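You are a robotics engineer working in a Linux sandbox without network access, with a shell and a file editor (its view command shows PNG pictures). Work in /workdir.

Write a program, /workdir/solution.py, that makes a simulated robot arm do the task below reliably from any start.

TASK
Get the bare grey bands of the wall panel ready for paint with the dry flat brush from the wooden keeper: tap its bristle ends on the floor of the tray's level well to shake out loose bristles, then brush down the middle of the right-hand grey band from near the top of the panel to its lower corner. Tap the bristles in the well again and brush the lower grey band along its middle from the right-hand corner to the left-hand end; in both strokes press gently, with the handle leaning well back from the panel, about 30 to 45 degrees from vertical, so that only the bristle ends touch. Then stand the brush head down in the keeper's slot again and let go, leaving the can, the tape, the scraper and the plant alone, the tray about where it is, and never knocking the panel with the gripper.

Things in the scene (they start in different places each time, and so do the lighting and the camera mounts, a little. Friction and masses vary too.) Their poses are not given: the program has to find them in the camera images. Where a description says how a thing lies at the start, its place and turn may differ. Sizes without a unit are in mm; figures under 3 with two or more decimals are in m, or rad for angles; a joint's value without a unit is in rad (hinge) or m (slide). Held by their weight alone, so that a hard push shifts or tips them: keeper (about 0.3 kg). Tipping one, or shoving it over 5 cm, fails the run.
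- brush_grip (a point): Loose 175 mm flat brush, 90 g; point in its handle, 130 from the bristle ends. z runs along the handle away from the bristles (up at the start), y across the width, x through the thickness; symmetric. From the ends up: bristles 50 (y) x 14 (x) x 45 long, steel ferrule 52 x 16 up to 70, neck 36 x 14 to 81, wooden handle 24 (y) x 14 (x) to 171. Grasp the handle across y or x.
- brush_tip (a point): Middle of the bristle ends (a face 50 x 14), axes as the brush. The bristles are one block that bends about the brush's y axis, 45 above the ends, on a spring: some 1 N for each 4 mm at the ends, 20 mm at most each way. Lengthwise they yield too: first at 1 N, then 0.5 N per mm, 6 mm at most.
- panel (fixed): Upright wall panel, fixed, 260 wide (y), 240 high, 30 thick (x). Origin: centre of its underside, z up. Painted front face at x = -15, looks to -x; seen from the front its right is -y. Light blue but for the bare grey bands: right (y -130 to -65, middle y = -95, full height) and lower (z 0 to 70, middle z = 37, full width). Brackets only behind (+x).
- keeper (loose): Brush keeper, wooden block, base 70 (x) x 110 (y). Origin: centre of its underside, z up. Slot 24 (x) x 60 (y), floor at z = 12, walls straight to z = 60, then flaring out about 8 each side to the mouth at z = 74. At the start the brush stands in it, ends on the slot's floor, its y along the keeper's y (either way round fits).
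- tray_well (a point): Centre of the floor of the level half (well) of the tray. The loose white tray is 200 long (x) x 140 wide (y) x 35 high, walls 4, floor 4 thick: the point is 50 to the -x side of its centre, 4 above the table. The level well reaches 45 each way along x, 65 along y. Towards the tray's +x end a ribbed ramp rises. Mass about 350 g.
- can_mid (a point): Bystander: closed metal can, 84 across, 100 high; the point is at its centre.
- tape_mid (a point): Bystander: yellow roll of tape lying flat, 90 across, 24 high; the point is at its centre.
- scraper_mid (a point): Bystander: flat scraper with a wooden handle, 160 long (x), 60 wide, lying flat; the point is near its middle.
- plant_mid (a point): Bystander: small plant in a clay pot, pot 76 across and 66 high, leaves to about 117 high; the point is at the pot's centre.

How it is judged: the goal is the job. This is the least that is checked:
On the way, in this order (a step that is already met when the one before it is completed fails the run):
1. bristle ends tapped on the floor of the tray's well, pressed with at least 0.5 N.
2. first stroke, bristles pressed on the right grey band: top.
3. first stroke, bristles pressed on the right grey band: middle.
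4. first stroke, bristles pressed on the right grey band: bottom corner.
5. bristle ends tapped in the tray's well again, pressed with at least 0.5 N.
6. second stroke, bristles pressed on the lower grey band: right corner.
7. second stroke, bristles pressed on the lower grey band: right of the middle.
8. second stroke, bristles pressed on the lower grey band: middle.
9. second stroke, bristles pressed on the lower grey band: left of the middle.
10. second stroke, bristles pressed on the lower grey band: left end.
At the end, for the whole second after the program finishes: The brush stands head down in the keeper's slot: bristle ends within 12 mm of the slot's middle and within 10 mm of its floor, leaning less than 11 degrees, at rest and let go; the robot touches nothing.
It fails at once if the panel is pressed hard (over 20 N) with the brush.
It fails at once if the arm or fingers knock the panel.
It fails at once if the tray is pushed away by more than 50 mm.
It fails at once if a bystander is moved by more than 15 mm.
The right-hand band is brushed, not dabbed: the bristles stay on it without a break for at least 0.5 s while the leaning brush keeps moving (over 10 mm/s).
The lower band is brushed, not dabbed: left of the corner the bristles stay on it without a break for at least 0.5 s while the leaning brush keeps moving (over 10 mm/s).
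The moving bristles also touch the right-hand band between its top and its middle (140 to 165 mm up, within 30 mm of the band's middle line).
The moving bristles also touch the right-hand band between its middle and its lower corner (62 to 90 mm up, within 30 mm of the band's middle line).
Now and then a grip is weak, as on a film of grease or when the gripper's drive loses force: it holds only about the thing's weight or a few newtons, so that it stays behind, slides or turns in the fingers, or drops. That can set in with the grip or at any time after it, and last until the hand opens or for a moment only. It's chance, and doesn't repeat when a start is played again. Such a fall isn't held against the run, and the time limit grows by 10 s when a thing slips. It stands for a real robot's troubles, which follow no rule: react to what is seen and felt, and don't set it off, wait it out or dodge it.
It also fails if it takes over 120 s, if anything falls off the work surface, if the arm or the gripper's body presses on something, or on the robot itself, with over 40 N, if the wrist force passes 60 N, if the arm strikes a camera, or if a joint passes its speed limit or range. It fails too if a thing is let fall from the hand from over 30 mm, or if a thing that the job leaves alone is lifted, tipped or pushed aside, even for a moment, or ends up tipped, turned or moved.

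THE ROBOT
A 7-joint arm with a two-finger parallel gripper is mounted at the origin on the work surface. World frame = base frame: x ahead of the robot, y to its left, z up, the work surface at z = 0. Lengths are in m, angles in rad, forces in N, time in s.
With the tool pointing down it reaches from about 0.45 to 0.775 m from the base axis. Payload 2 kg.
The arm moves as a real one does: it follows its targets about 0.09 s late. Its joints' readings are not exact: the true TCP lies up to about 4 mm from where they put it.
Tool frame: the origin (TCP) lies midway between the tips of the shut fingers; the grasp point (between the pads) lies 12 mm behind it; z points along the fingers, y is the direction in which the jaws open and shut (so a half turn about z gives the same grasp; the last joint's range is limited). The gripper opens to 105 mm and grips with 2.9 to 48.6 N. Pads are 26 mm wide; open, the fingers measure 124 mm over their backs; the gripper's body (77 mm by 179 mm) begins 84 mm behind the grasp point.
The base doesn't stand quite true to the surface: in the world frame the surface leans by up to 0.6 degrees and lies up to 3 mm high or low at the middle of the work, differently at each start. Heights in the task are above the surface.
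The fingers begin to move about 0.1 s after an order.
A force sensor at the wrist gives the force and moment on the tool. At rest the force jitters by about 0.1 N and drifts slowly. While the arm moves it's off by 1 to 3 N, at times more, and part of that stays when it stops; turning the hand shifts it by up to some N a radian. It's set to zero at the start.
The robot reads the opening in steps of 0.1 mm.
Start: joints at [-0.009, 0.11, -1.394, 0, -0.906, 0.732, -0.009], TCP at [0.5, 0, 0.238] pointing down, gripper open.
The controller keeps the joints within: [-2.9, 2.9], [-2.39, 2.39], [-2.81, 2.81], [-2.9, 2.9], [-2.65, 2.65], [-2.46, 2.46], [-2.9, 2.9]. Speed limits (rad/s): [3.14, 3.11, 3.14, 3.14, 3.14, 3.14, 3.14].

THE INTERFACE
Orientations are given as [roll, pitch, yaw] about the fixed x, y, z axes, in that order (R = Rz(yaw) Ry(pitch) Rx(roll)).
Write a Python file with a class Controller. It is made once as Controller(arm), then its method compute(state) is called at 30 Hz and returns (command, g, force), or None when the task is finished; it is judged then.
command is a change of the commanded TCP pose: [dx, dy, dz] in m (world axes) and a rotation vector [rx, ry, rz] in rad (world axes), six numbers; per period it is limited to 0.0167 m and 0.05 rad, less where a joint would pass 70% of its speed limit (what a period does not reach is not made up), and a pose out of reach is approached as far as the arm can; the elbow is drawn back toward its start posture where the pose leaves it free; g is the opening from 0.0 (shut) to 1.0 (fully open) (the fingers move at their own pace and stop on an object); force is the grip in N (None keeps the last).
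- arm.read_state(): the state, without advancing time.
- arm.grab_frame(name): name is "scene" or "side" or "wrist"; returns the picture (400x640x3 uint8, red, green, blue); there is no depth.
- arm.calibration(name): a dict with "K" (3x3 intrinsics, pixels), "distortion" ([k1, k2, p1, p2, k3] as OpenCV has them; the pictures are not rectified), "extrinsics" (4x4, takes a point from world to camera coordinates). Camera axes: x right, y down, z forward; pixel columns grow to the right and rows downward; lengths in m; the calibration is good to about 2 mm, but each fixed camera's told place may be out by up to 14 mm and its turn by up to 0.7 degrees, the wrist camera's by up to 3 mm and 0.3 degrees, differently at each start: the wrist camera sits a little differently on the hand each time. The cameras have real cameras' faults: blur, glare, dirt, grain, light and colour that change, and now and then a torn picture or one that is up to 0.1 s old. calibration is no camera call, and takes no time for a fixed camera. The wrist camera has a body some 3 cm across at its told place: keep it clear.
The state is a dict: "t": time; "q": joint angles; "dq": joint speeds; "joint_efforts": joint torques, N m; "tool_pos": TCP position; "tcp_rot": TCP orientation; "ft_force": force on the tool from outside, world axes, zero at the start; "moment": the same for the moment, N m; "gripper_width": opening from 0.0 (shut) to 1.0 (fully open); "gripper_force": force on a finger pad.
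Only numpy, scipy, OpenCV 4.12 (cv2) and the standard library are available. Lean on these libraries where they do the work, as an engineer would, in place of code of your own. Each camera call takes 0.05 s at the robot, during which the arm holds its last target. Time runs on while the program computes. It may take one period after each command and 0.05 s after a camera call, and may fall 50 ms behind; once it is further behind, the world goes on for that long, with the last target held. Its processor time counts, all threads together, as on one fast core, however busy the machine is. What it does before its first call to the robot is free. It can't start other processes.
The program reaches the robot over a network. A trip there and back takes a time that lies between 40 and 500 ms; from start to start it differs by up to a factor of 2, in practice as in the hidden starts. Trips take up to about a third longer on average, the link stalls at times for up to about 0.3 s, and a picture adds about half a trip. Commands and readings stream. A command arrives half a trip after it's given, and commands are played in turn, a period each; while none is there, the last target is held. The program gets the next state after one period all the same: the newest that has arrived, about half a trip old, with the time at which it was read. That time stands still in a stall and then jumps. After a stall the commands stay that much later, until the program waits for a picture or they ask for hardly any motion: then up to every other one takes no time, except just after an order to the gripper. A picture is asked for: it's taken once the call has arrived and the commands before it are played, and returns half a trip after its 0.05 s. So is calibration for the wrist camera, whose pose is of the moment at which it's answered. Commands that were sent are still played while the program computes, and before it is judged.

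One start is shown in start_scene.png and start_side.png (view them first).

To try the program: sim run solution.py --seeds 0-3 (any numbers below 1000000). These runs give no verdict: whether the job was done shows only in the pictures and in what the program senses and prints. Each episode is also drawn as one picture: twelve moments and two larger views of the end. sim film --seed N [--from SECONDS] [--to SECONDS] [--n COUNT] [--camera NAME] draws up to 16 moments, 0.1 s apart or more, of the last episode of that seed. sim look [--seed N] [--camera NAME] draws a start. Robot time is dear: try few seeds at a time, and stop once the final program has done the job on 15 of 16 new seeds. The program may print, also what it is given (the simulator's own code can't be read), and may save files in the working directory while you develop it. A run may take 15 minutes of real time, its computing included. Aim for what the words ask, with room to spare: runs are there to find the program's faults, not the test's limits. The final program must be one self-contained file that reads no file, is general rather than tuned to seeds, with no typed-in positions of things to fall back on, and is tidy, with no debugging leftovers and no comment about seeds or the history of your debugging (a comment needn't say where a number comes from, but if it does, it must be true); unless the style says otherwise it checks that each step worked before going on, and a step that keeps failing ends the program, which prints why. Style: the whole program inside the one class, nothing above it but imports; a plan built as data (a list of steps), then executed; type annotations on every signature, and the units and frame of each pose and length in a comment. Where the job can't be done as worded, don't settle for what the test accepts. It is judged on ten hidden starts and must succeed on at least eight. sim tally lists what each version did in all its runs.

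View /workdir/start_scene.png

View /workdir/start_side.png

```bash
cd /workdir; ls -la; sim --help; sim run --help; sim look --help; sim film --help; nproc; python3 -V
```

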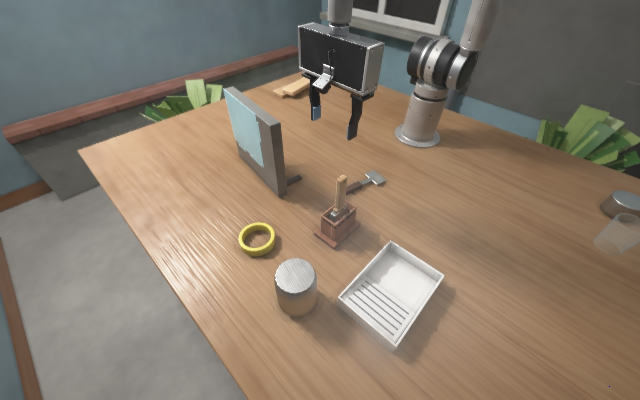

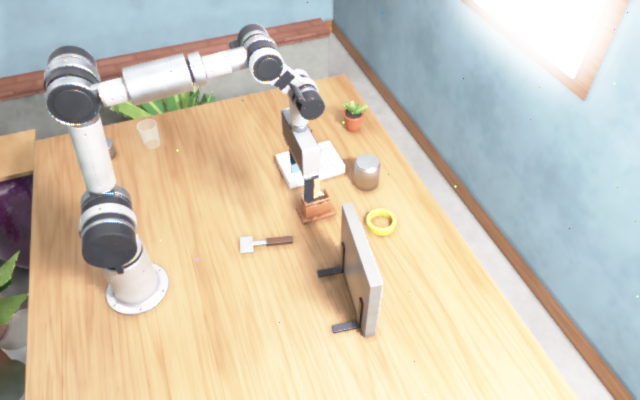

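```text
total 552
drwxr-xr-x  3 agent agent   4096 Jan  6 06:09 .
drwxr-xr-x 23 root  root    4096 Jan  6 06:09 ..
drwxr-xr-x  2 agent agent   4096 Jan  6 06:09 pics
-rw-r--r--  1 agent agent 277761 Jan  1  1970 start_scene.png
-rw-r--r--  1 agent agent 273846 Jan  1  1970 start_side.png
usage: sim [-h] {run,look,film,tally} ...

positional arguments:
  {run,look,film,tally}

options:
  -h, --help            show this help message and exit
usage: sim run [-h] [--seeds SEEDS] [--film] program

positional arguments:
  program

options:
  -h, --help     show this help message and exit
  --seeds SEEDS
  --film
usage: sim look [-h] [--seed SEED] [--camera CAMERA]

options:
  -h, --help       show this help message and exit
  --seed SEED
  --camera CAMERA
usage: sim film [-h] [--seed SEED] [--from START] [--to STOP] [--n N]
                [--camera CAMERA]

options:
  -h, --help       show this help message and exit
  --seed SEED
  --from START
  --to STOP
  --n N
  --camera CAMERA
4
Python 3.13.15
```

```bash
cd /workdir; for s in 0 1 2 3 4 5; do sim look --seed $s; done; sim look --seed 0 --camera wrist; ls -la pics; sim tally
```

```text
picture: /workdir/pics/look_1.png
picture: /workdir/pics/look_2.png
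picture: /workdir/pics/look_3.png
picture: /workdir/pics/look_4.png
picture: /workdir/pics/look_5.png
picture: /workdir/pics/look_6.png
picture: /workdir/pics/look_7.png
total 2552
drwxr-xr-x 2 agent agent   4096 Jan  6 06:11 .
drwxr-xr-x 3 agent agent   4096 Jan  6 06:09 ..
-rw-r--r-- 1 agent agent 513815 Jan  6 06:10 look_1.png
-rw-r--r-- 1 agent agent 295621 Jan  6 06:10 look_2.png
-rw-r--r-- 1 agent agent 277155 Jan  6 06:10 look_3.png
-rw-r--r-- 1 agent agent 285677 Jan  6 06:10 look_4.png
-rw-r--r-- 1 agent agent 276363 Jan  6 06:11 look_5.png
-rw-r--r-- 1 agent agent 527620 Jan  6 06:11 look_6.png
-rw-r--r-- 1 agent agent 415307 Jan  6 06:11 look_7.png
no runs yet
```

```bash
cd /workdir; python3 -c "
import cv2,numpy as np
ims=[cv2.imread(f'pics/look_{i}.png') for i in range(1,8)]
print([i.shape for i in ims])
"
```

View /workdir/pics/look_1.png

View /workdir/pics/look_7.png

```text
[(400, 640, 3), (400, 640, 3), (400, 640, 3), (400, 640, 3), (400, 640, 3), (400, 640, 3), (400, 640, 3)]
```

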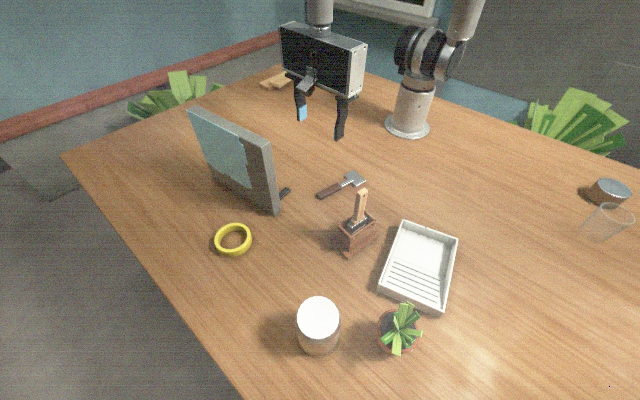

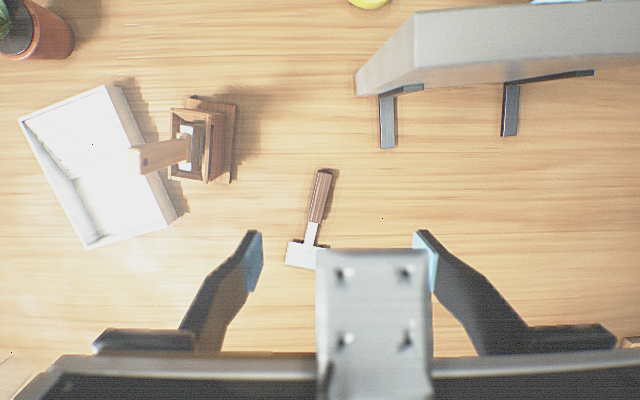

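```bash
cd /workdir; python3 -c "
import cv2,numpy as np
ims=[cv2.imread(f'pics/look_{i}.png') for i in range(1,7)]
cv2.imwrite('m.png',np.vstack([np.hstack(ims[i:i+2]) for i in (0,2,4)]))
"
mkdir -p d
cat > probe.py <<'E'
import numpy as np, pickle, time, os
class Controller:
    def __init__(s, arm):
        s.arm=arm
    def compute(s, st):
        np.set_printoptions(precision=4,suppress=True)
        d={'state':st}
        for n in ('scene','side','wrist'):
            d[n]=(s.arm.grab_frame(n), s.arm.calibration(n))
            print(n, d[n][1], np.linalg.inv(d[n][1]['extrinsics']), s.arm.read_state()['t'])
        print(st)
        pickle.dump(d,open('/workdir/d/p0_%d.pkl'%(time.time()*1000),'wb'))
        return None
E
sim run probe.py --seeds 0-1; ls d
```

View /workdir/m.png

```text
seed 0: ran (2.44 s)
  peaks (forces smoothed over 0.04 s; joint_speed as a share of its limit): {'wrist_N': 0.01, 'joint_speed': 0.0}
  printed:
    scene {'K': array([[276.8148,   0.    , 319.5   ],
           [  0.    , 276.8148, 199.5   ],
           [  0.    ,   0.    ,   1.    ]]), 'distortion': array([ 0.001 , -0.0002,  0.    ,  0.    ,  0.    ]), 'extrinsics': array([[-0.6648,  0.7468,  0.0182,  0.3277],
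           [ 0.5488,  0.5048, -0.6663, -0.2707],
           [-0.5068, -0.433 , -0.7454,  1.0757],
           [ 0.    ,  0.    ,  0.    ,  1.    ]])} [[-0.6648  0.5488 -0.5068  0.9116]
     [ 0.7468  0.5048 -0.433   0.3576]
     [ 0.0182 -0.6663 -0.7454  0.6155]
     [ 0.      0.      0.      1.    ]] 0.2167
    side {'K': array([[507.3556,   0.    , 313.5778],
           [  0.    , 506.9222, 194.6556],
           [  0.    ,   0.    ,   1.    ]]), 'distortion': array([0., 0., 0., 0., 0.]), 'extrinsics': array([[ 0.9401, -0.341 , -0.0033, -0.5226],
           [-0.2464, -0.6727, -0.6976,  0.2503],
           [ 0.2357,  0.6566, -0.7165,  1.4205],
           [ 0.    ,  0.    ,  0.    ,  1.    ]])} [[ 0.9401 -0.2464  0.2357  0.2182]
     [-0.341  -0.6727  0.6566 -0.9425]
     [-0.0033 -0.6976 -0.7165  1.1906]
     [ 0.      0.      0.      1.    ]] 0.5583
    wrist {'K': array([[278.1111,   0.    , 319.5   ],
           [  0.    , 282.0556, 199.5   ],
           [  0.    ,   0.    ,   1.    ]]), 'distortion': array([-0.0428, -0.001 ,  0.    ,  0.    ,  0.    ]), 'extrinsics': array([[-0.0001, -1.    ,  0.0008,  0.0118],
           [-0.9584,  0.0004,  0.2854,  0.4412],
           [-0.2854, -0.0008, -0.9584,  0.5665],
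           [ 0.    ,  0.    ,  0.    ,  1.    ]])} [[-0.0001 -0.9584 -0.2854  0.5845]
     [-1.      0.0004 -0.0008  0.0121]
     [ 0.0008  0.2854 -0.9584  0.417 ]
     [ 0.      0.      0.      1.    ]] 1.0333
    {'t': 0.0, 'q': array([-0.0089,  0.1107, -1.3946,  0.0001, -0.9061,  0.7317, -0.0089]), 'dq': array([-0.001 , -0.0005, -0.0002, -0.0005, -0.    ,  0.0025,  0.    ]), 'joint_efforts': array([ -0.1297, -21.1555,  17.6089,  -0.5733,   1.4636,  -0.0013,
             0.0072]), 'tool_pos': array([0.4997, 0.    , 0.2379]), 'tcp_rot': array([ 3.1415, -0.0014, -3.1416]), 'ft_force': array([0., 0., 0.]), 'moment': array([-0.0017, -0.0011, -0.0025]), 'gripper_force': 0.0, 'gripper_width': 1.0006465107434874}
seed 1: ran (2.73 s)
  peaks (forces smoothed over 0.04 s; joint_speed as a share of its limit): {'wrist_N': 0.01, 'joint_speed': 0.0}
  printed:
    scene {'K': array([[276.8148,   0.    , 319.5   ],
           [  0.    , 276.8148, 199.5   ],
           [  0.    ,   0.    ,   1.    ]]), 'distortion': array([ 0.001 , -0.0002,  0.    ,  0.    ,  0.    ]), 'extrinsics': array([[-0.6229,  0.7822,  0.0127,  0.2997],
           [ 0.5668,  0.4624, -0.6818, -0.2978],
           [-0.5392, -0.4175, -0.7314,  1.0514],
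           [ 0.    ,  0.    ,  0.    ,  1.    ]])} [[-0.6229  0.5668 -0.5392  0.9224]
     [ 0.7822  0.4624 -0.4175  0.3423]
     [ 0.0127 -0.6818 -0.7314  0.5621]
     [ 0.      0.      0.      1.    ]] 0.2667
    side {'K': array([[507.3556,   0.    , 313.5778],
           [  0.    , 506.9222, 194.6556],
           [  0.    ,   0.    ,   1.    ]]), 'distortion': array([0., 0., 0., 0., 0.]), 'extrinsics': array([[ 0.9291, -0.3687, -0.0293, -0.516 ],
           [-0.2882, -0.6722, -0.682 ,  0.2728],
           [ 0.2318,  0.642 , -0.7308,  1.4248],
           [ 0.    ,  0.    ,  0.    ,  1.    ]])} [[ 0.9291 -0.2882  0.2318  0.2278]
     [-0.3687 -0.6722  0.642  -0.9217]
     [-0.0293 -0.682  -0.7308  1.2122]
     [ 0.      0.      0.      1.    ]] 0.7083
    wrist {'K': array([[278.1111,   0.    , 319.5   ],
           [  0.    , 282.0556, 199.5   ],
           [  0.    ,   0.    ,   1.    ]]), 'distortion': array([-0.0428, -0.001 ,  0.    ,  0.    ,  0.    ]), 'extrinsics': array([[-0.0001, -1.    ,  0.0008,  0.0118],
           [-0.9584,  0.0004,  0.2854,  0.4412],
           [-0.2854, -0.0008, -0.9584,  0.5665],
           [ 0.    ,  0.    ,  0.    ,  1.    ]])} [[-0.0001 -0.9584 -0.2854  0.5845]
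     [-1.      0.0004 -0.0008  0.0121]
     [ 0.0008  0.2854 -0.9584  0.417 ]
     [ 0.      0.      0.      1.    ]] 1.3333
    {'t': 0.0, 'q': array([-0.0089,  0.1107, -1.3946,  0.0001, -0.9061,  0.7317, -0.0089]), 'dq': array([-0.0009, -0.0001,  0.0014,  0.001 ,  0.0005,  0.0013,  0.0004]), 'joint_efforts': array([ -0.0229, -20.9184,  17.6317,  -0.5414,   1.4989,  -0.0118,
             0.0071]), 'tool_pos': array([0.4997, 0.    , 0.2379]), 'tcp_rot': array([ 3.1415, -0.0014, -3.1416]), 'ft_force': array([0., 0., 0.]), 'moment': array([ 0.0025, -0.0057,  0.0017]), 'gripper_force': 0.0, 'gripper_width': 1.0006465107434874}
2 run
p0_1799215914528.pkl
p0_1799215915319.pkl
```

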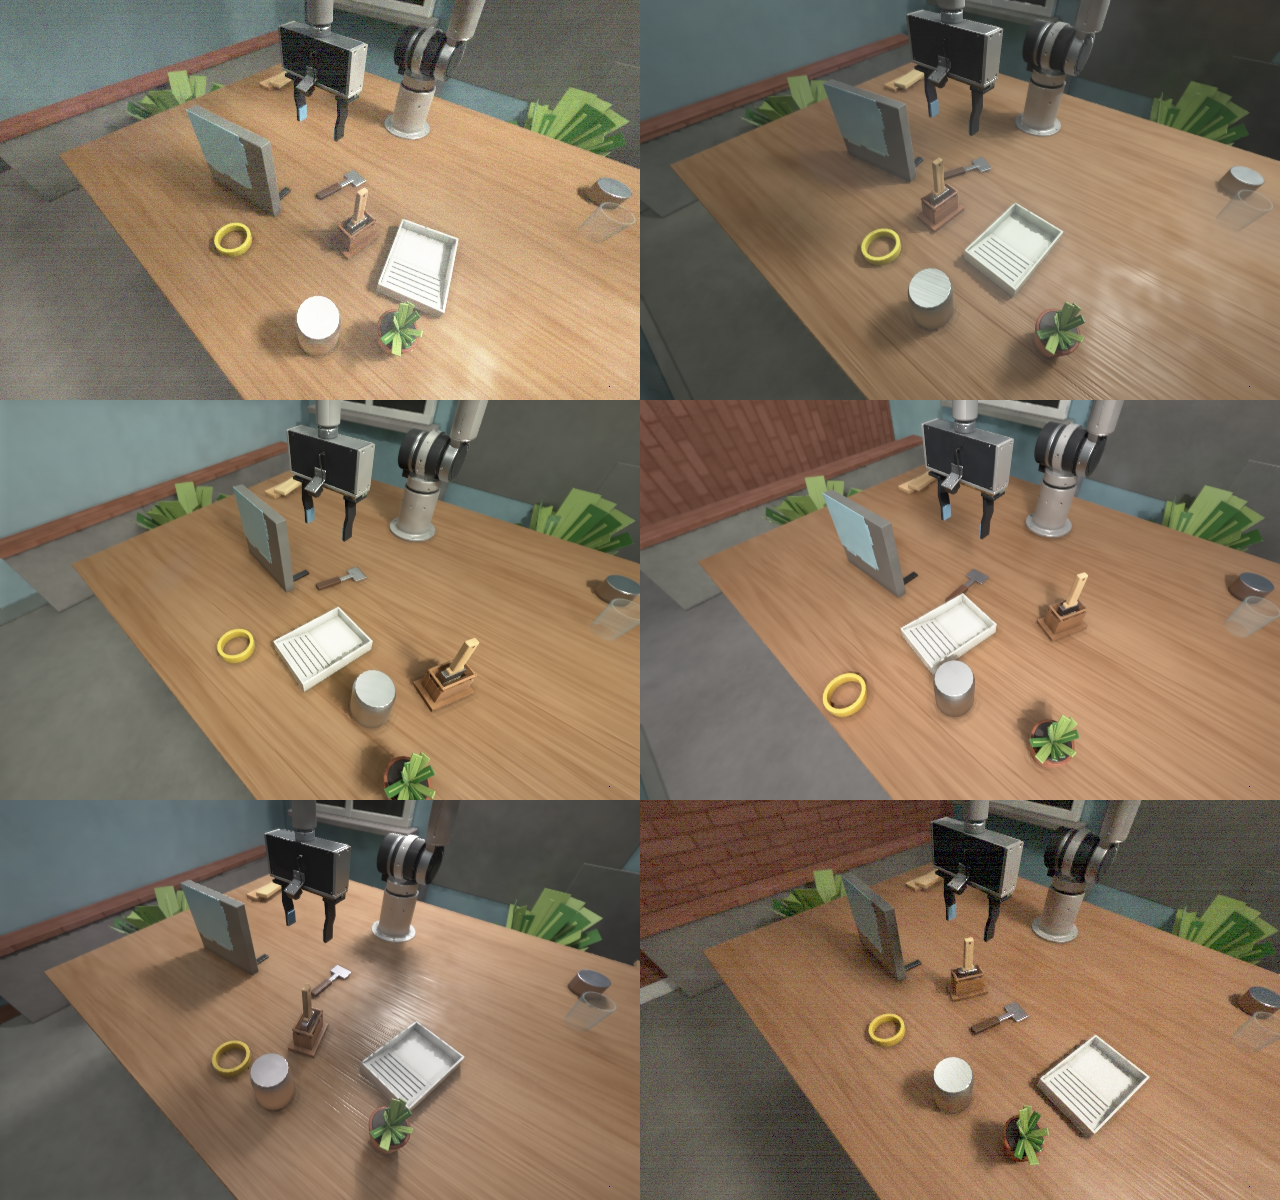

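```bash
cd /workdir; cat > probe.py <<'E'
import numpy as np, pickle, time, os
from scipy.spatial.transform import Rotation as Ro
def down(yaw=0,tilt=0,roll=0):
    return Ro.from_euler('z',yaw,degrees=True)*Ro.from_euler('y',-tilt,degrees=True)*Ro.from_euler('x',roll,degrees=True)*Ro.from_euler('xyz',[np.pi,0,np.pi])
class Controller:
    def __init__(s, arm):
        s.arm=arm; s.log=[]; s.pics=[]; s.gen=s.run()
    def move(s,p,R,v=.2,w=.8):
        p=np.array(p,float); dp=p-s.p; dr=(R*s.R.inv()).as_rotvec()
        n=int(max(np.linalg.norm(dp)/v,np.linalg.norm(dr)/w,.3)*30*1.5)
        u=np.linspace(0,1,n+1); u=u*u*(3-2*u)
        for d in np.diff(u): yield np.r_[dp*d,dr*d]
        s.p,s.R=p,R
        for i in range(20): yield np.zeros(6)
        print(np.round(s.st['t'],2),p,np.round((s.st['tool_pos']-p)*1e3,1),np.round((Ro.from_euler('xyz',s.st['tcp_rot'])*R.inv()).as_rotvec(degrees=True),2),np.round(s.st['q'],2),np.round(s.st['ft_force'],2),np.round(s.st['moment'],3))
        s.p=np.array(s.st['tool_pos']); s.R=Ro.from_euler('xyz',s.st['tcp_rot'])
    def snap(s,*names):
        for n in names: s.pics.append((n,s.arm.grab_frame(n),s.arm.calibration(n),s.arm.read_state()))
    def run(s):
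        s.p=np.array(s.st['tool_pos']); s.R=Ro.from_euler('xyz',s.st['tcp_rot'])
        s.snap('scene','side','wrist')
        yield from s.move([.5,0,.34],down())
        yield from s.move([.56,.12,.32],down(0,10)); s.snap('wrist','scene','side')
        yield from s.move([.66,-.2,.34],down(0,0)); s.snap('wrist','scene','side')
        yield from s.move([.5,.1,.34],down(20,38)); s.snap('wrist')
        yield from s.move([.5,.1,.34],down(-30,38))
        yield from s.move([.6,-.1,.4],down(-30,0,20))
        yield from s.move([.72,-.3,.33],down(-10,0,0))
        yield from s.move([.8,-.3,.33],down(-10,0,0))
    def compute(s, st):
        s.st=st; s.log.append(st)
        c=next(s.gen,None)
        if c is None:
            pickle.dump((s.log,s.pics),open('/workdir/d/p1_%d.pkl'%(time.time()*1000),'wb')); return None
        return c,1.0,None
E
sim run probe.py --seeds 0-1; ls d pics
```

```text
seed 0: ran (23.23 s)
  peaks (forces smoothed over 0.04 s; joint_speed as a share of its limit): {'wrist_N': 1.51, 'joint_speed': 0.67}
  printed:
    2.46 [0.5  0.   0.34] [0.5 0.  0.9] [ 0.   -0.13  0.  ] [-0.01  0.11 -1.16  0.   -0.95  0.91 -0.01] [-0.2   0.27 -0.45] [ 0.017  0.011 -0.008]
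    4.12 [0.56 0.12 0.32] [-0.3  0.4 -0.4] [-0.01  0.07  0.04] [ 0.23  0.14 -1.21 -0.04 -0.85  0.77  0.23] [-0.17  0.01 -0.17] [0.009 0.134 0.003]
    8.37 [ 0.66 -0.2   0.34] [ 1.2 -1.3 -0.2] [-0.01 -0.09 -0.08] [-0.3   0.69 -0.48  0.   -0.67  1.3  -0.3 ] [-0.28 -0.38  0.06] [-0.006  0.    -0.002]
    12.7 [0.5  0.1  0.34] [-1.3  1.   0.1] [-0.05  0.05  0.05] [ 0.03 -0.47 -1.85  0.21 -0.8   0.34 -0.34] [-0.45  0.34  0.12] [-0.149  0.431  0.009]
    15.49 [0.5  0.1  0.34] [-0.2 -0.5  0.1] [ 0.03  0.04 -0.07] [ 0.67 -0.24 -1.71 -0.62 -0.86  0.56  1.2 ] [ 0.17 -0.35  0.09] [0.216 0.383 0.001]
    17.89 [ 0.6 -0.1  0.4] [ 0.8  0.6 -0.7] [-0.03  0.01  0.08] [-0.41  0.34 -0.83  0.37 -0.84  1.06  0.25] [ 0.19  0.31 -0.02] [-0.206  0.113 -0.002]
    20.35 [ 0.72 -0.3   0.33] [-10.9   7.2  -1.8] [ 0.25 -0.78 -0.46] [-0.4   1.1   0.    0.01 -0.    2.03 -0.21] [-0.01  0.01 -0.17] [0.    0.008 0.002]
    21.69 [ 0.8  -0.3   0.33] [-55.6  22.5 -30.4] [-1.09 -2.76  0.04] [-0.36  1.14 -0.   -0.   -0.    1.95 -0.19] [-0.03  0.45 -0.14] [ 0.033  0.029 -0.003]
seed 1: ran (24.24 s)
  peaks (forces smoothed over 0.04 s; joint_speed as a share of its limit): {'wrist_N': 0.96, 'joint_speed': 0.67}
  printed:
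    2.73 [0.5  0.   0.34] [0.5 0.  1.1] [ 0.   -0.15  0.  ] [-0.01  0.11 -1.16  0.   -0.95  0.91 -0.01] [-0.17  0.39 -0.26] [-0.002  0.002 -0.008]
    4.4 [0.56 0.12 0.32] [-0.4  0.5 -0.5] [-0.    0.08  0.04] [ 0.23  0.14 -1.21 -0.04 -0.85  0.77  0.23] [-0.2   0.29 -0.12] [-0.     0.122 -0.001]
    8.97 [ 0.66 -0.2   0.34] [ 1.3 -1.3  0.1] [-0.02 -0.13 -0.08] [-0.3   0.69 -0.48  0.   -0.67  1.3  -0.3 ] [-0.14  0.09  0.07] [-0.     0.003 -0.001]
    13.53 [0.5  0.1  0.34] [-1.3  0.8 -0.2] [-0.08  0.09  0.05] [ 0.03 -0.47 -1.85  0.21 -0.8   0.34 -0.34] [-0.1   0.29  0.49] [-0.154  0.426 -0.006]
    16.48 [0.5  0.1  0.34] [-0.2 -0.2  0. ] [ 0.08  0.01 -0.05] [ 0.67 -0.24 -1.71 -0.61 -0.86  0.56  1.2 ] [-0.89  0.02  0.18] [0.232 0.4   0.001]
    18.88 [ 0.6 -0.1  0.4] [ 0.6  0.6 -0.8] [-0.07  0.04  0.09] [-0.41  0.34 -0.83  0.37 -0.84  1.06  0.25] [-0.27 -0.33 -0.21] [-0.213  0.123  0.006]
    21.34 [ 0.72 -0.3   0.33] [-11.    7.1  -1.7] [ 0.26 -0.8  -0.47] [-0.4   1.1   0.    0.01 -0.    2.03 -0.21] [ 0.02  0.2  -0.09] [ 0.     0.007 -0.005]
    22.68 [ 0.8  -0.3   0.33] [-55.6  22.6 -30.5] [-1.09 -2.76  0.05] [-0.36  1.14 -0.   -0.   -0.    1.95 -0.19] [-0.11  0.2   0.34] [ 0.024  0.042 -0.008]
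seed 0 drawn, picture: /workdir/pics/film_4_0.png
seed 1 drawn, picture: /workdir/pics/film_4_1.png
2 run
d:
p0_1799215914528.pkl
p0_1799215915319.pkl
p1_1799216030493.pkl
p1_1799216031908.pkl

pics:
film_4_0.png
film_4_1.png
look_1.png
look_2.png
look_3.png
look_4.png
look_5.png
look_6.png
look_7.png
```

```bash
cd /workdir; cat > v1.py <<'E'
import pickle,glob,cv2,numpy as np
import matplotlib
E
python3 -c "import matplotlib" ; cat > v1.py <<'E'
import pickle,glob,cv2,numpy as np
rows=[]
for f in sorted(glob.glob('d/p1_*')):
    log,pics=pickle.load(open(f,'rb'))
    w=[p[1] for p in pics if p[0]=='wrist'][1:]+[pics[8][1]]
    rows.append(np.vstack(w))
cv2.imwrite('m.png',np.hstack(rows)[...,::-1])
np.set_printoptions(precision=3,suppress=True,linewidth=200)
for s in log[100:330:4]: print(round(s['t'],2),s['tool_pos'],s['ft_force'],s['moment'])
E
python3 v1.py
```

View /workdir/m.png

View /workdir/pics/film_4_0.png

```text
6.06 [0.559 0.12  0.319] [-0.241  0.174 -0.093] [-0.001  0.134  0.002]
6.18 [0.56  0.12  0.319] [-0.321  0.498  0.074] [0.028 0.135 0.001]
6.31 [0.561 0.115 0.318] [-0.217  0.526 -0.05 ] [0.031 0.131 0.   ]
6.45 [0.564 0.104 0.318] [ 0.421  0.02  -0.4  ] [-0.009  0.134 -0.008]
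6.58 [0.568 0.091 0.32 ] [-0.478  0.51   0.555] [0.024 0.122 0.001]
6.73 [0.574 0.073 0.322] [-0.325 -0.808  0.764] [ 0.017  0.117 -0.002]
6.86 [0.58  0.054 0.323] [ 0.344  1.251 -0.189] [ 0.009  0.105 -0.005]
7.0 [0.587 0.031 0.325] [-0.245  0.04  -0.054] [ 0.014  0.093 -0.002]
7.12 [0.594 0.01  0.326] [-0.829  1.807  0.75 ] [ 0.006  0.093 -0.008]
7.27 [ 0.603 -0.018  0.328] [ 0.003 -0.812 -0.231] [0.006 0.076 0.001]
7.4 [ 0.611 -0.044  0.33 ] [-0.197 -0.422  0.072] [ 0.003  0.063 -0.003]
7.53 [ 0.618 -0.068  0.331] [-0.687 -0.403 -0.274] [ 0.008  0.062 -0.002]
7.66 [ 0.626 -0.093  0.333] [-0.726 -0.81   0.423] [-0.003  0.04   0.004]
7.8 [ 0.634 -0.118  0.334] [-0.679 -0.23   1.242] [-0.003  0.031 -0.006]
7.89 [ 0.638 -0.133  0.335] [ 0.064  0.329 -0.364] [-0.011  0.022  0.002]
8.06 [ 0.646 -0.157  0.336] [-0.702  1.553 -0.025] [-0.012  0.011 -0.006]
8.2 [ 0.652 -0.174  0.337] [ 0.173  1.063 -0.525] [-0.017  0.005 -0.007]
8.32 [ 0.656 -0.186  0.338] [-0.199  0.306 -0.046] [-0.015 -0.001 -0.006]
8.44 [ 0.659 -0.194  0.339] [-0.028  0.094 -0.452] [-0.025 -0.005 -0.01 ]
8.56 [ 0.66  -0.199  0.339] [-0.032  0.07  -0.055] [-0.024 -0.003 -0.004]
8.7 [ 0.661 -0.201  0.34 ] [-0.077  0.233 -0.126] [ 0.001 -0.001  0.   ]
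8.82 [ 0.661 -0.201  0.34 ] [-0.046  0.116  0.121] [ 0.006  0.008 -0.003]
10.34 [ 0.66  -0.201  0.34 ] [0.12  0.326 0.032] [-0.004 -0.004 -0.006]
10.47 [ 0.66  -0.201  0.34 ] [0.02  0.269 0.022] [ 0.002 -0.     0.001]
10.65 [ 0.66  -0.201  0.34 ] [0.222 0.208 0.167] [-0.006 -0.006 -0.003]
10.78 [ 0.659 -0.2    0.34 ] [ 0.422  0.542 -0.185] [-0.009  0.001 -0.005]
10.92 [ 0.656 -0.196  0.34 ] [0.519 0.195 0.294] [-0.029  0.005 -0.014]
11.03 [ 0.651 -0.187  0.34 ] [-0.204 -0.362  0.661] [-0.014  0.019 -0.003]
11.18 [ 0.644 -0.172  0.341] [-0.205 -0.163  0.495] [-0.013  0.047 -0.015]
11.28 [ 0.636 -0.159  0.341] [0.306 0.594 0.276] [-0.03   0.064  0.005]
11.45 [ 0.624 -0.135  0.341] [ 0.401 -0.547 -0.289] [-0.024  0.106 -0.005]
11.57 [ 0.614 -0.117  0.341] [ 0.038 -0.329 -0.273] [-0.027  0.122 -0.007]
11.72 [ 0.604 -0.097  0.342] [ 0.964 -1.552  0.554] [-0.075  0.113 -0.02 ]
11.85 [ 0.591 -0.074  0.341] [-0.818  0.141  1.264] [-0.043  0.212 -0.   ]
11.98 [ 0.578 -0.05   0.341] [ 0.534 -1.278  0.056] [-0.062  0.237 -0.001]
12.12 [ 0.565 -0.025  0.342] [ 0.739  0.433 -0.608] [-0.068  0.28   0.002]
12.26 [ 0.552 -0.002  0.341] [-0.04   1.28   0.209] [-0.079  0.306  0.011]
12.34 [0.545 0.012 0.341] [ 0.834 -0.381 -0.166] [-0.091  0.322  0.008]
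12.51 [0.531 0.038 0.341] [-0.945  0.677  1.999] [-0.099  0.374  0.001]
12.63 [0.522 0.055 0.341] [-0.309  0.315  1.051] [-0.116  0.392  0.007]
12.78 [0.513 0.072 0.341] [-0.477 -0.104  0.808] [-0.12   0.406  0.011]
12.92 [0.506 0.086 0.341] [0.473 0.465 0.92 ] [-0.13   0.417  0.011]
13.03 [0.502 0.094 0.341] [-0.791  0.464  0.559] [-0.131  0.436  0.005]
13.19 [0.499 0.1   0.34 ] [-0.581  0.401  0.202] [-0.142  0.446  0.011]
13.32 [0.499 0.101 0.34 ] [-0.028  0.336  0.21 ] [-0.158  0.422 -0.012]
13.43 [0.499 0.101 0.34 ] [-0.03   0.147  0.198] [-0.154  0.423  0.006]
14.22 [0.498 0.101 0.34 ] [-0.002  0.313  0.029] [-0.151  0.425  0.001]
14.35 [0.498 0.101 0.34 ] [-0.011  0.314  0.205] [-0.153  0.421  0.001]
14.49 [0.498 0.101 0.34 ] [-0.183  0.5    0.17 ] [-0.156  0.434 -0.   ]
14.62 [0.499 0.102 0.34 ] [0.01  0.465 0.051] [-0.155  0.418 -0.004]
14.71 [0.499 0.101 0.339] [-0.008  0.28   0.316] [-0.148  0.431 -0.003]
14.89 [0.5   0.102 0.339] [-0.058  0.251  0.328] [-0.084  0.44   0.027]
15.03 [0.5   0.101 0.34 ] [-0.1   -0.902 -0.074] [-0.095  0.455  0.001]
15.14 [0.5   0.102 0.343] [-0.283 -0.291  0.783] [-0.036  0.436  0.008]
15.28 [0.499 0.102 0.339] [-0.802  0.8   -0.484] [ 0.008  0.469 -0.001]
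15.42 [0.499 0.103 0.338] [ 0.009 -0.182  0.868] [0.064 0.449 0.005]
15.53 [0.499 0.103 0.338] [-0.758  0.589  0.087] [0.106 0.439 0.008]
15.67 [0.499 0.103 0.338] [-0.964  0.458 -0.235] [0.158 0.435 0.001]
Traceback (most recent call last):
  File "<string>", line 1, in <module>
    import matplotlib
ModuleNotFoundError: No module named 'matplotlib'
```

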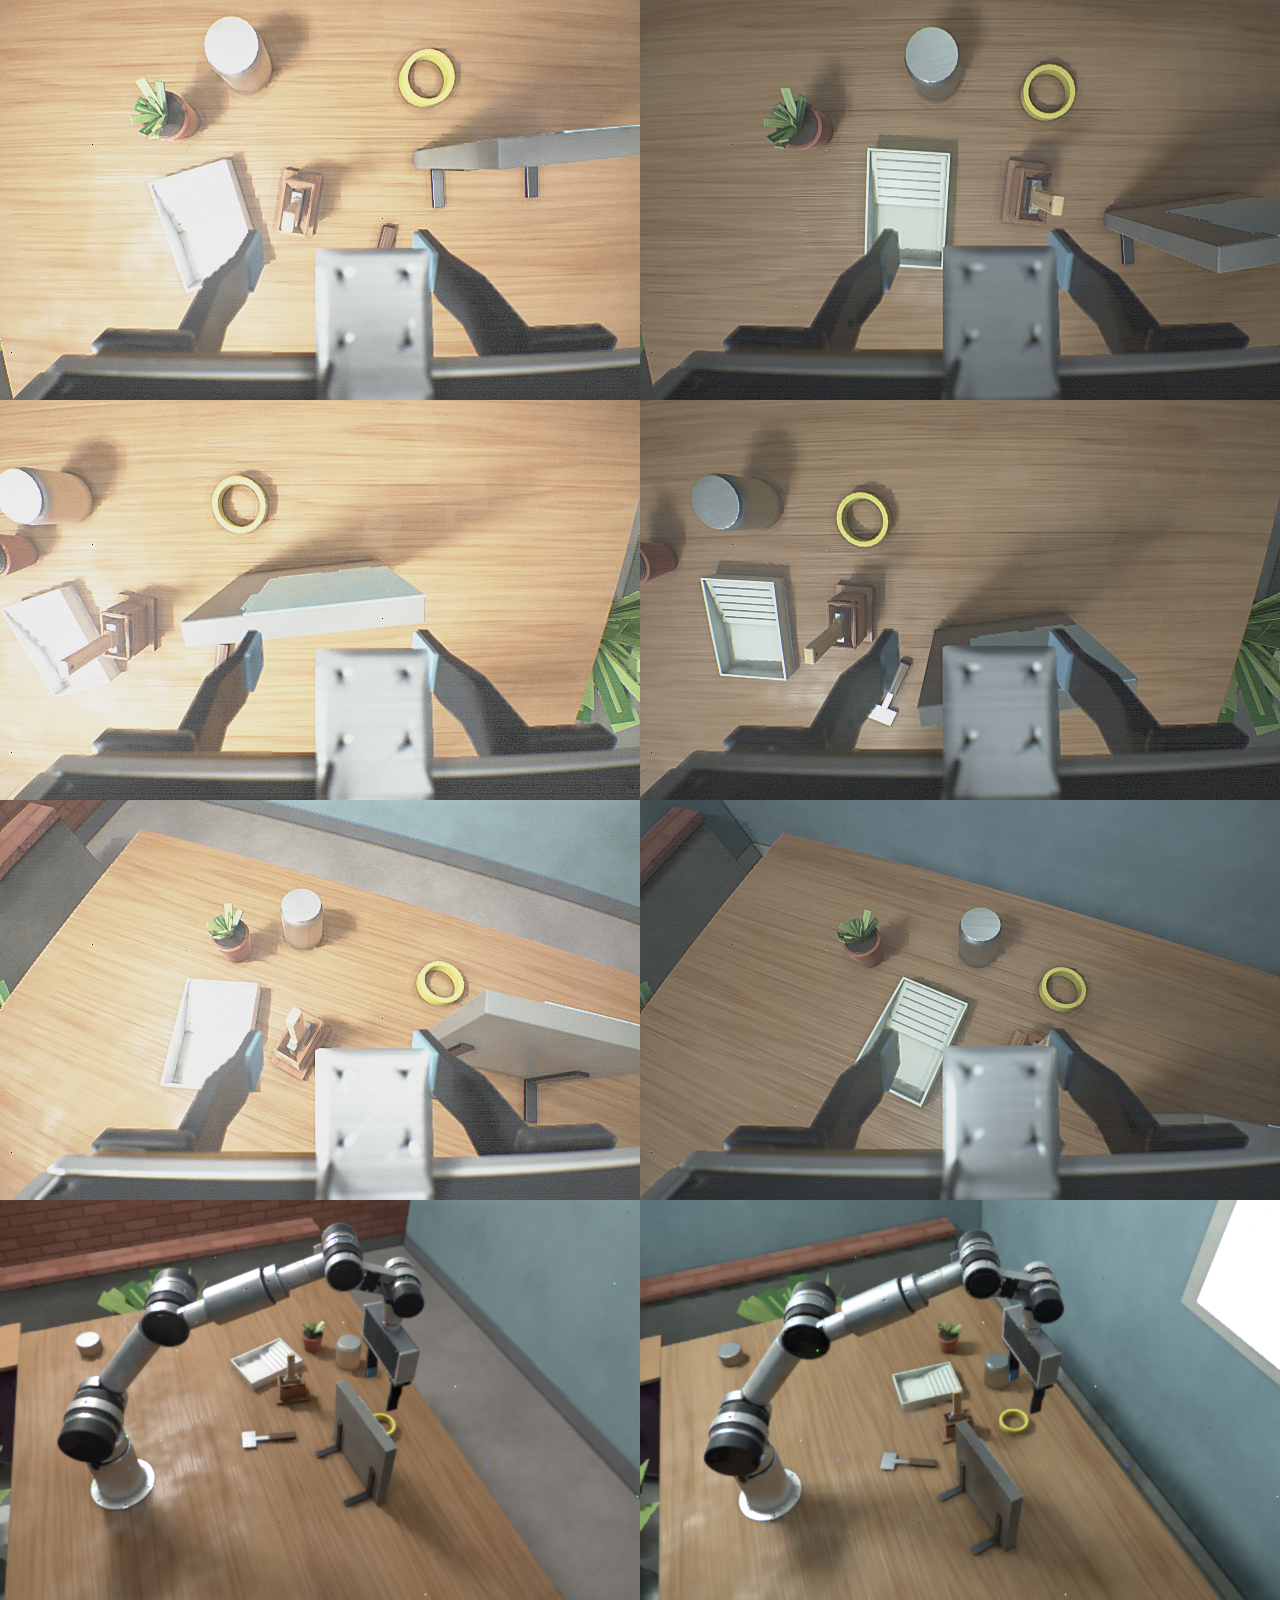

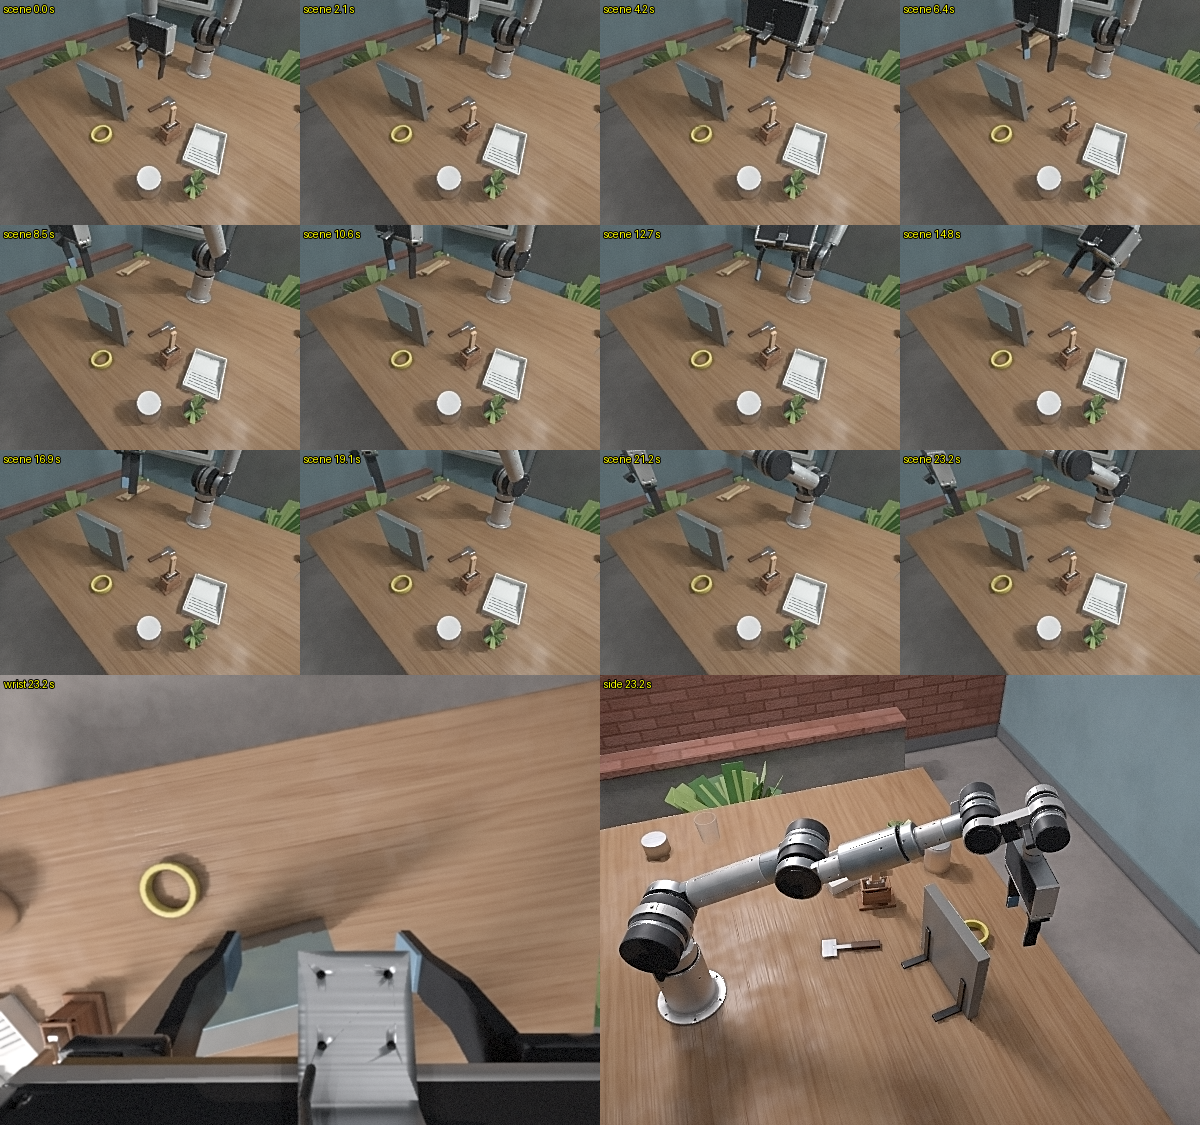

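```bash
cd /workdir; cat > kin.py <<'E'
import pickle,glob,numpy as np
from scipy.spatial.transform import Rotation as Ro
from scipy.optimize import least_squares
np.set_printoptions(precision=4,suppress=True,linewidth=200)
log=pickle.load(open(sorted(glob.glob('d/p1_*'))[0],'rb'))[0][::6]
Q=np.array([s['q'] for s in log]);P=np.array([s['tool_pos'] for s in log]);R=Ro.from_euler('xyz',[s['tcp_rot'] for s in log])
import itertools
def rots(Q,sg):
    ax=np.array([[0,0,1],[0,1,0],[0,-1,0],[0,0,sg[0]],[0,-1,0],[0,1,0],[0,0,sg[1]]],float)
    r=Ro.identity(len(Q));out=[]
    for i in range(7):
        r=r*Ro.from_rotvec(Q[:,i:i+1]*ax[i]);out.append(r)
    return out
for sg in itertools.product((1,-1),repeat=2):
    o=rots(Q,sg); d=(o[-1].inv()*R); m=d.mean(); print(sg,m.as_rotvec(),(d*m.inv()).magnitude().max())
    if (d*m.inv()).magnitude().max()<.02:
        A=np.concatenate([np.tile(np.array([[0],[0],[1.]]),(len(Q),1,1))]+[o[i].as_matrix()[:,:,[2]] for i in (1,2,4,5)]+[o[i].as_matrix()[:,:,[0,1]] for i in (0,2,3,4,5,6)],2).reshape(-1,17)
        x=np.linalg.lstsq(A,P.ravel(),rcond=1e-4)[0];print(x,np.abs(A@x-P.ravel()).max())
for f in sorted(glob.glob('d/p1_*')):
  for n,im,c,s in pickle.load(open(f,'rb'))[1]:
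    if n=='wrist':
        T=np.eye(4);T[:3,:3]=Ro.from_euler('xyz',s['tcp_rot']).as_matrix();T[:3,3]=s['tool_pos']
        X=np.linalg.inv(T)@np.linalg.inv(c['extrinsics']);print(X[:3,3],Ro.from_matrix(X[:3,:3]).as_euler('xyz',degrees=True))
E
python3 kin.py
cat > bp.py <<'E'
import pickle,glob,numpy as np,cv2
def bp(c,uv,z):
    u=cv2.undistortPoints(np.array([[uv]],float),c['K'],c['distortion'])[0,0]
    T=np.linalg.inv(c['extrinsics']);d=T[:3,:3]@np.r_[u,1];return np.round(T[:3,3]+d*(z-T[2,3])/d[2],3)
f=sorted(glob.glob('d/p1_*'))
p=pickle.load(open(f[0],'rb'))[1]; print(bp(p[6][2],(182,221),.24),bp(p[6][2],(424,193),.24),bp(p[3][2],(298,200),.074))
p=pickle.load(open(f[1],'rb'))[1]; print(bp(p[6][2],(280,305),.24),bp(p[6][2],(497,280),.24))
E
python3 bp.py
```

```text
(1, 1) [-0.  0. -0.] 7.577659641965969e-16
[ 0.2706  0.3553  0.3861  0.1134  0.3267  0.      0.006   0.      0.006  -0.     -0.0025 -0.     -0.0025  0.     -0.0025 -0.      0.    ] 6.661338147750939e-16
(1, -1) [-0.     -0.      0.0027] 2.4055927480088295
(-1, 1) [-0.0678 -0.1034 -0.0347] 1.158813553281881
(-1, -1) [-0.0735 -0.     -0.0458] 2.4645886853870334
[-0.0846  0.012  -0.1793] [-16.4996   0.0538 -89.9925]
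[-0.0846  0.012  -0.1793] [-16.4997   0.0538 -89.9924]
[-0.0846  0.012  -0.1793] [-16.4999   0.0537 -89.9927]
[-0.0846  0.012  -0.1793] [-16.4998   0.0538 -89.9926]
[-0.0846  0.012  -0.1793] [-16.4997   0.0539 -89.9925]
[-0.0846  0.012  -0.1793] [-16.4997   0.0538 -89.9927]
[-0.0846  0.012  -0.1793] [-16.4999   0.0537 -89.9926]
[-0.0846  0.012  -0.1793] [-16.5      0.0535 -89.9925]
[ 0.638 -0.04   0.24 ] [ 0.669 -0.299  0.24 ] [0.561 0.166 0.074]
[ 0.533 -0.142  0.24 ] [ 0.564 -0.397  0.24 ]
```

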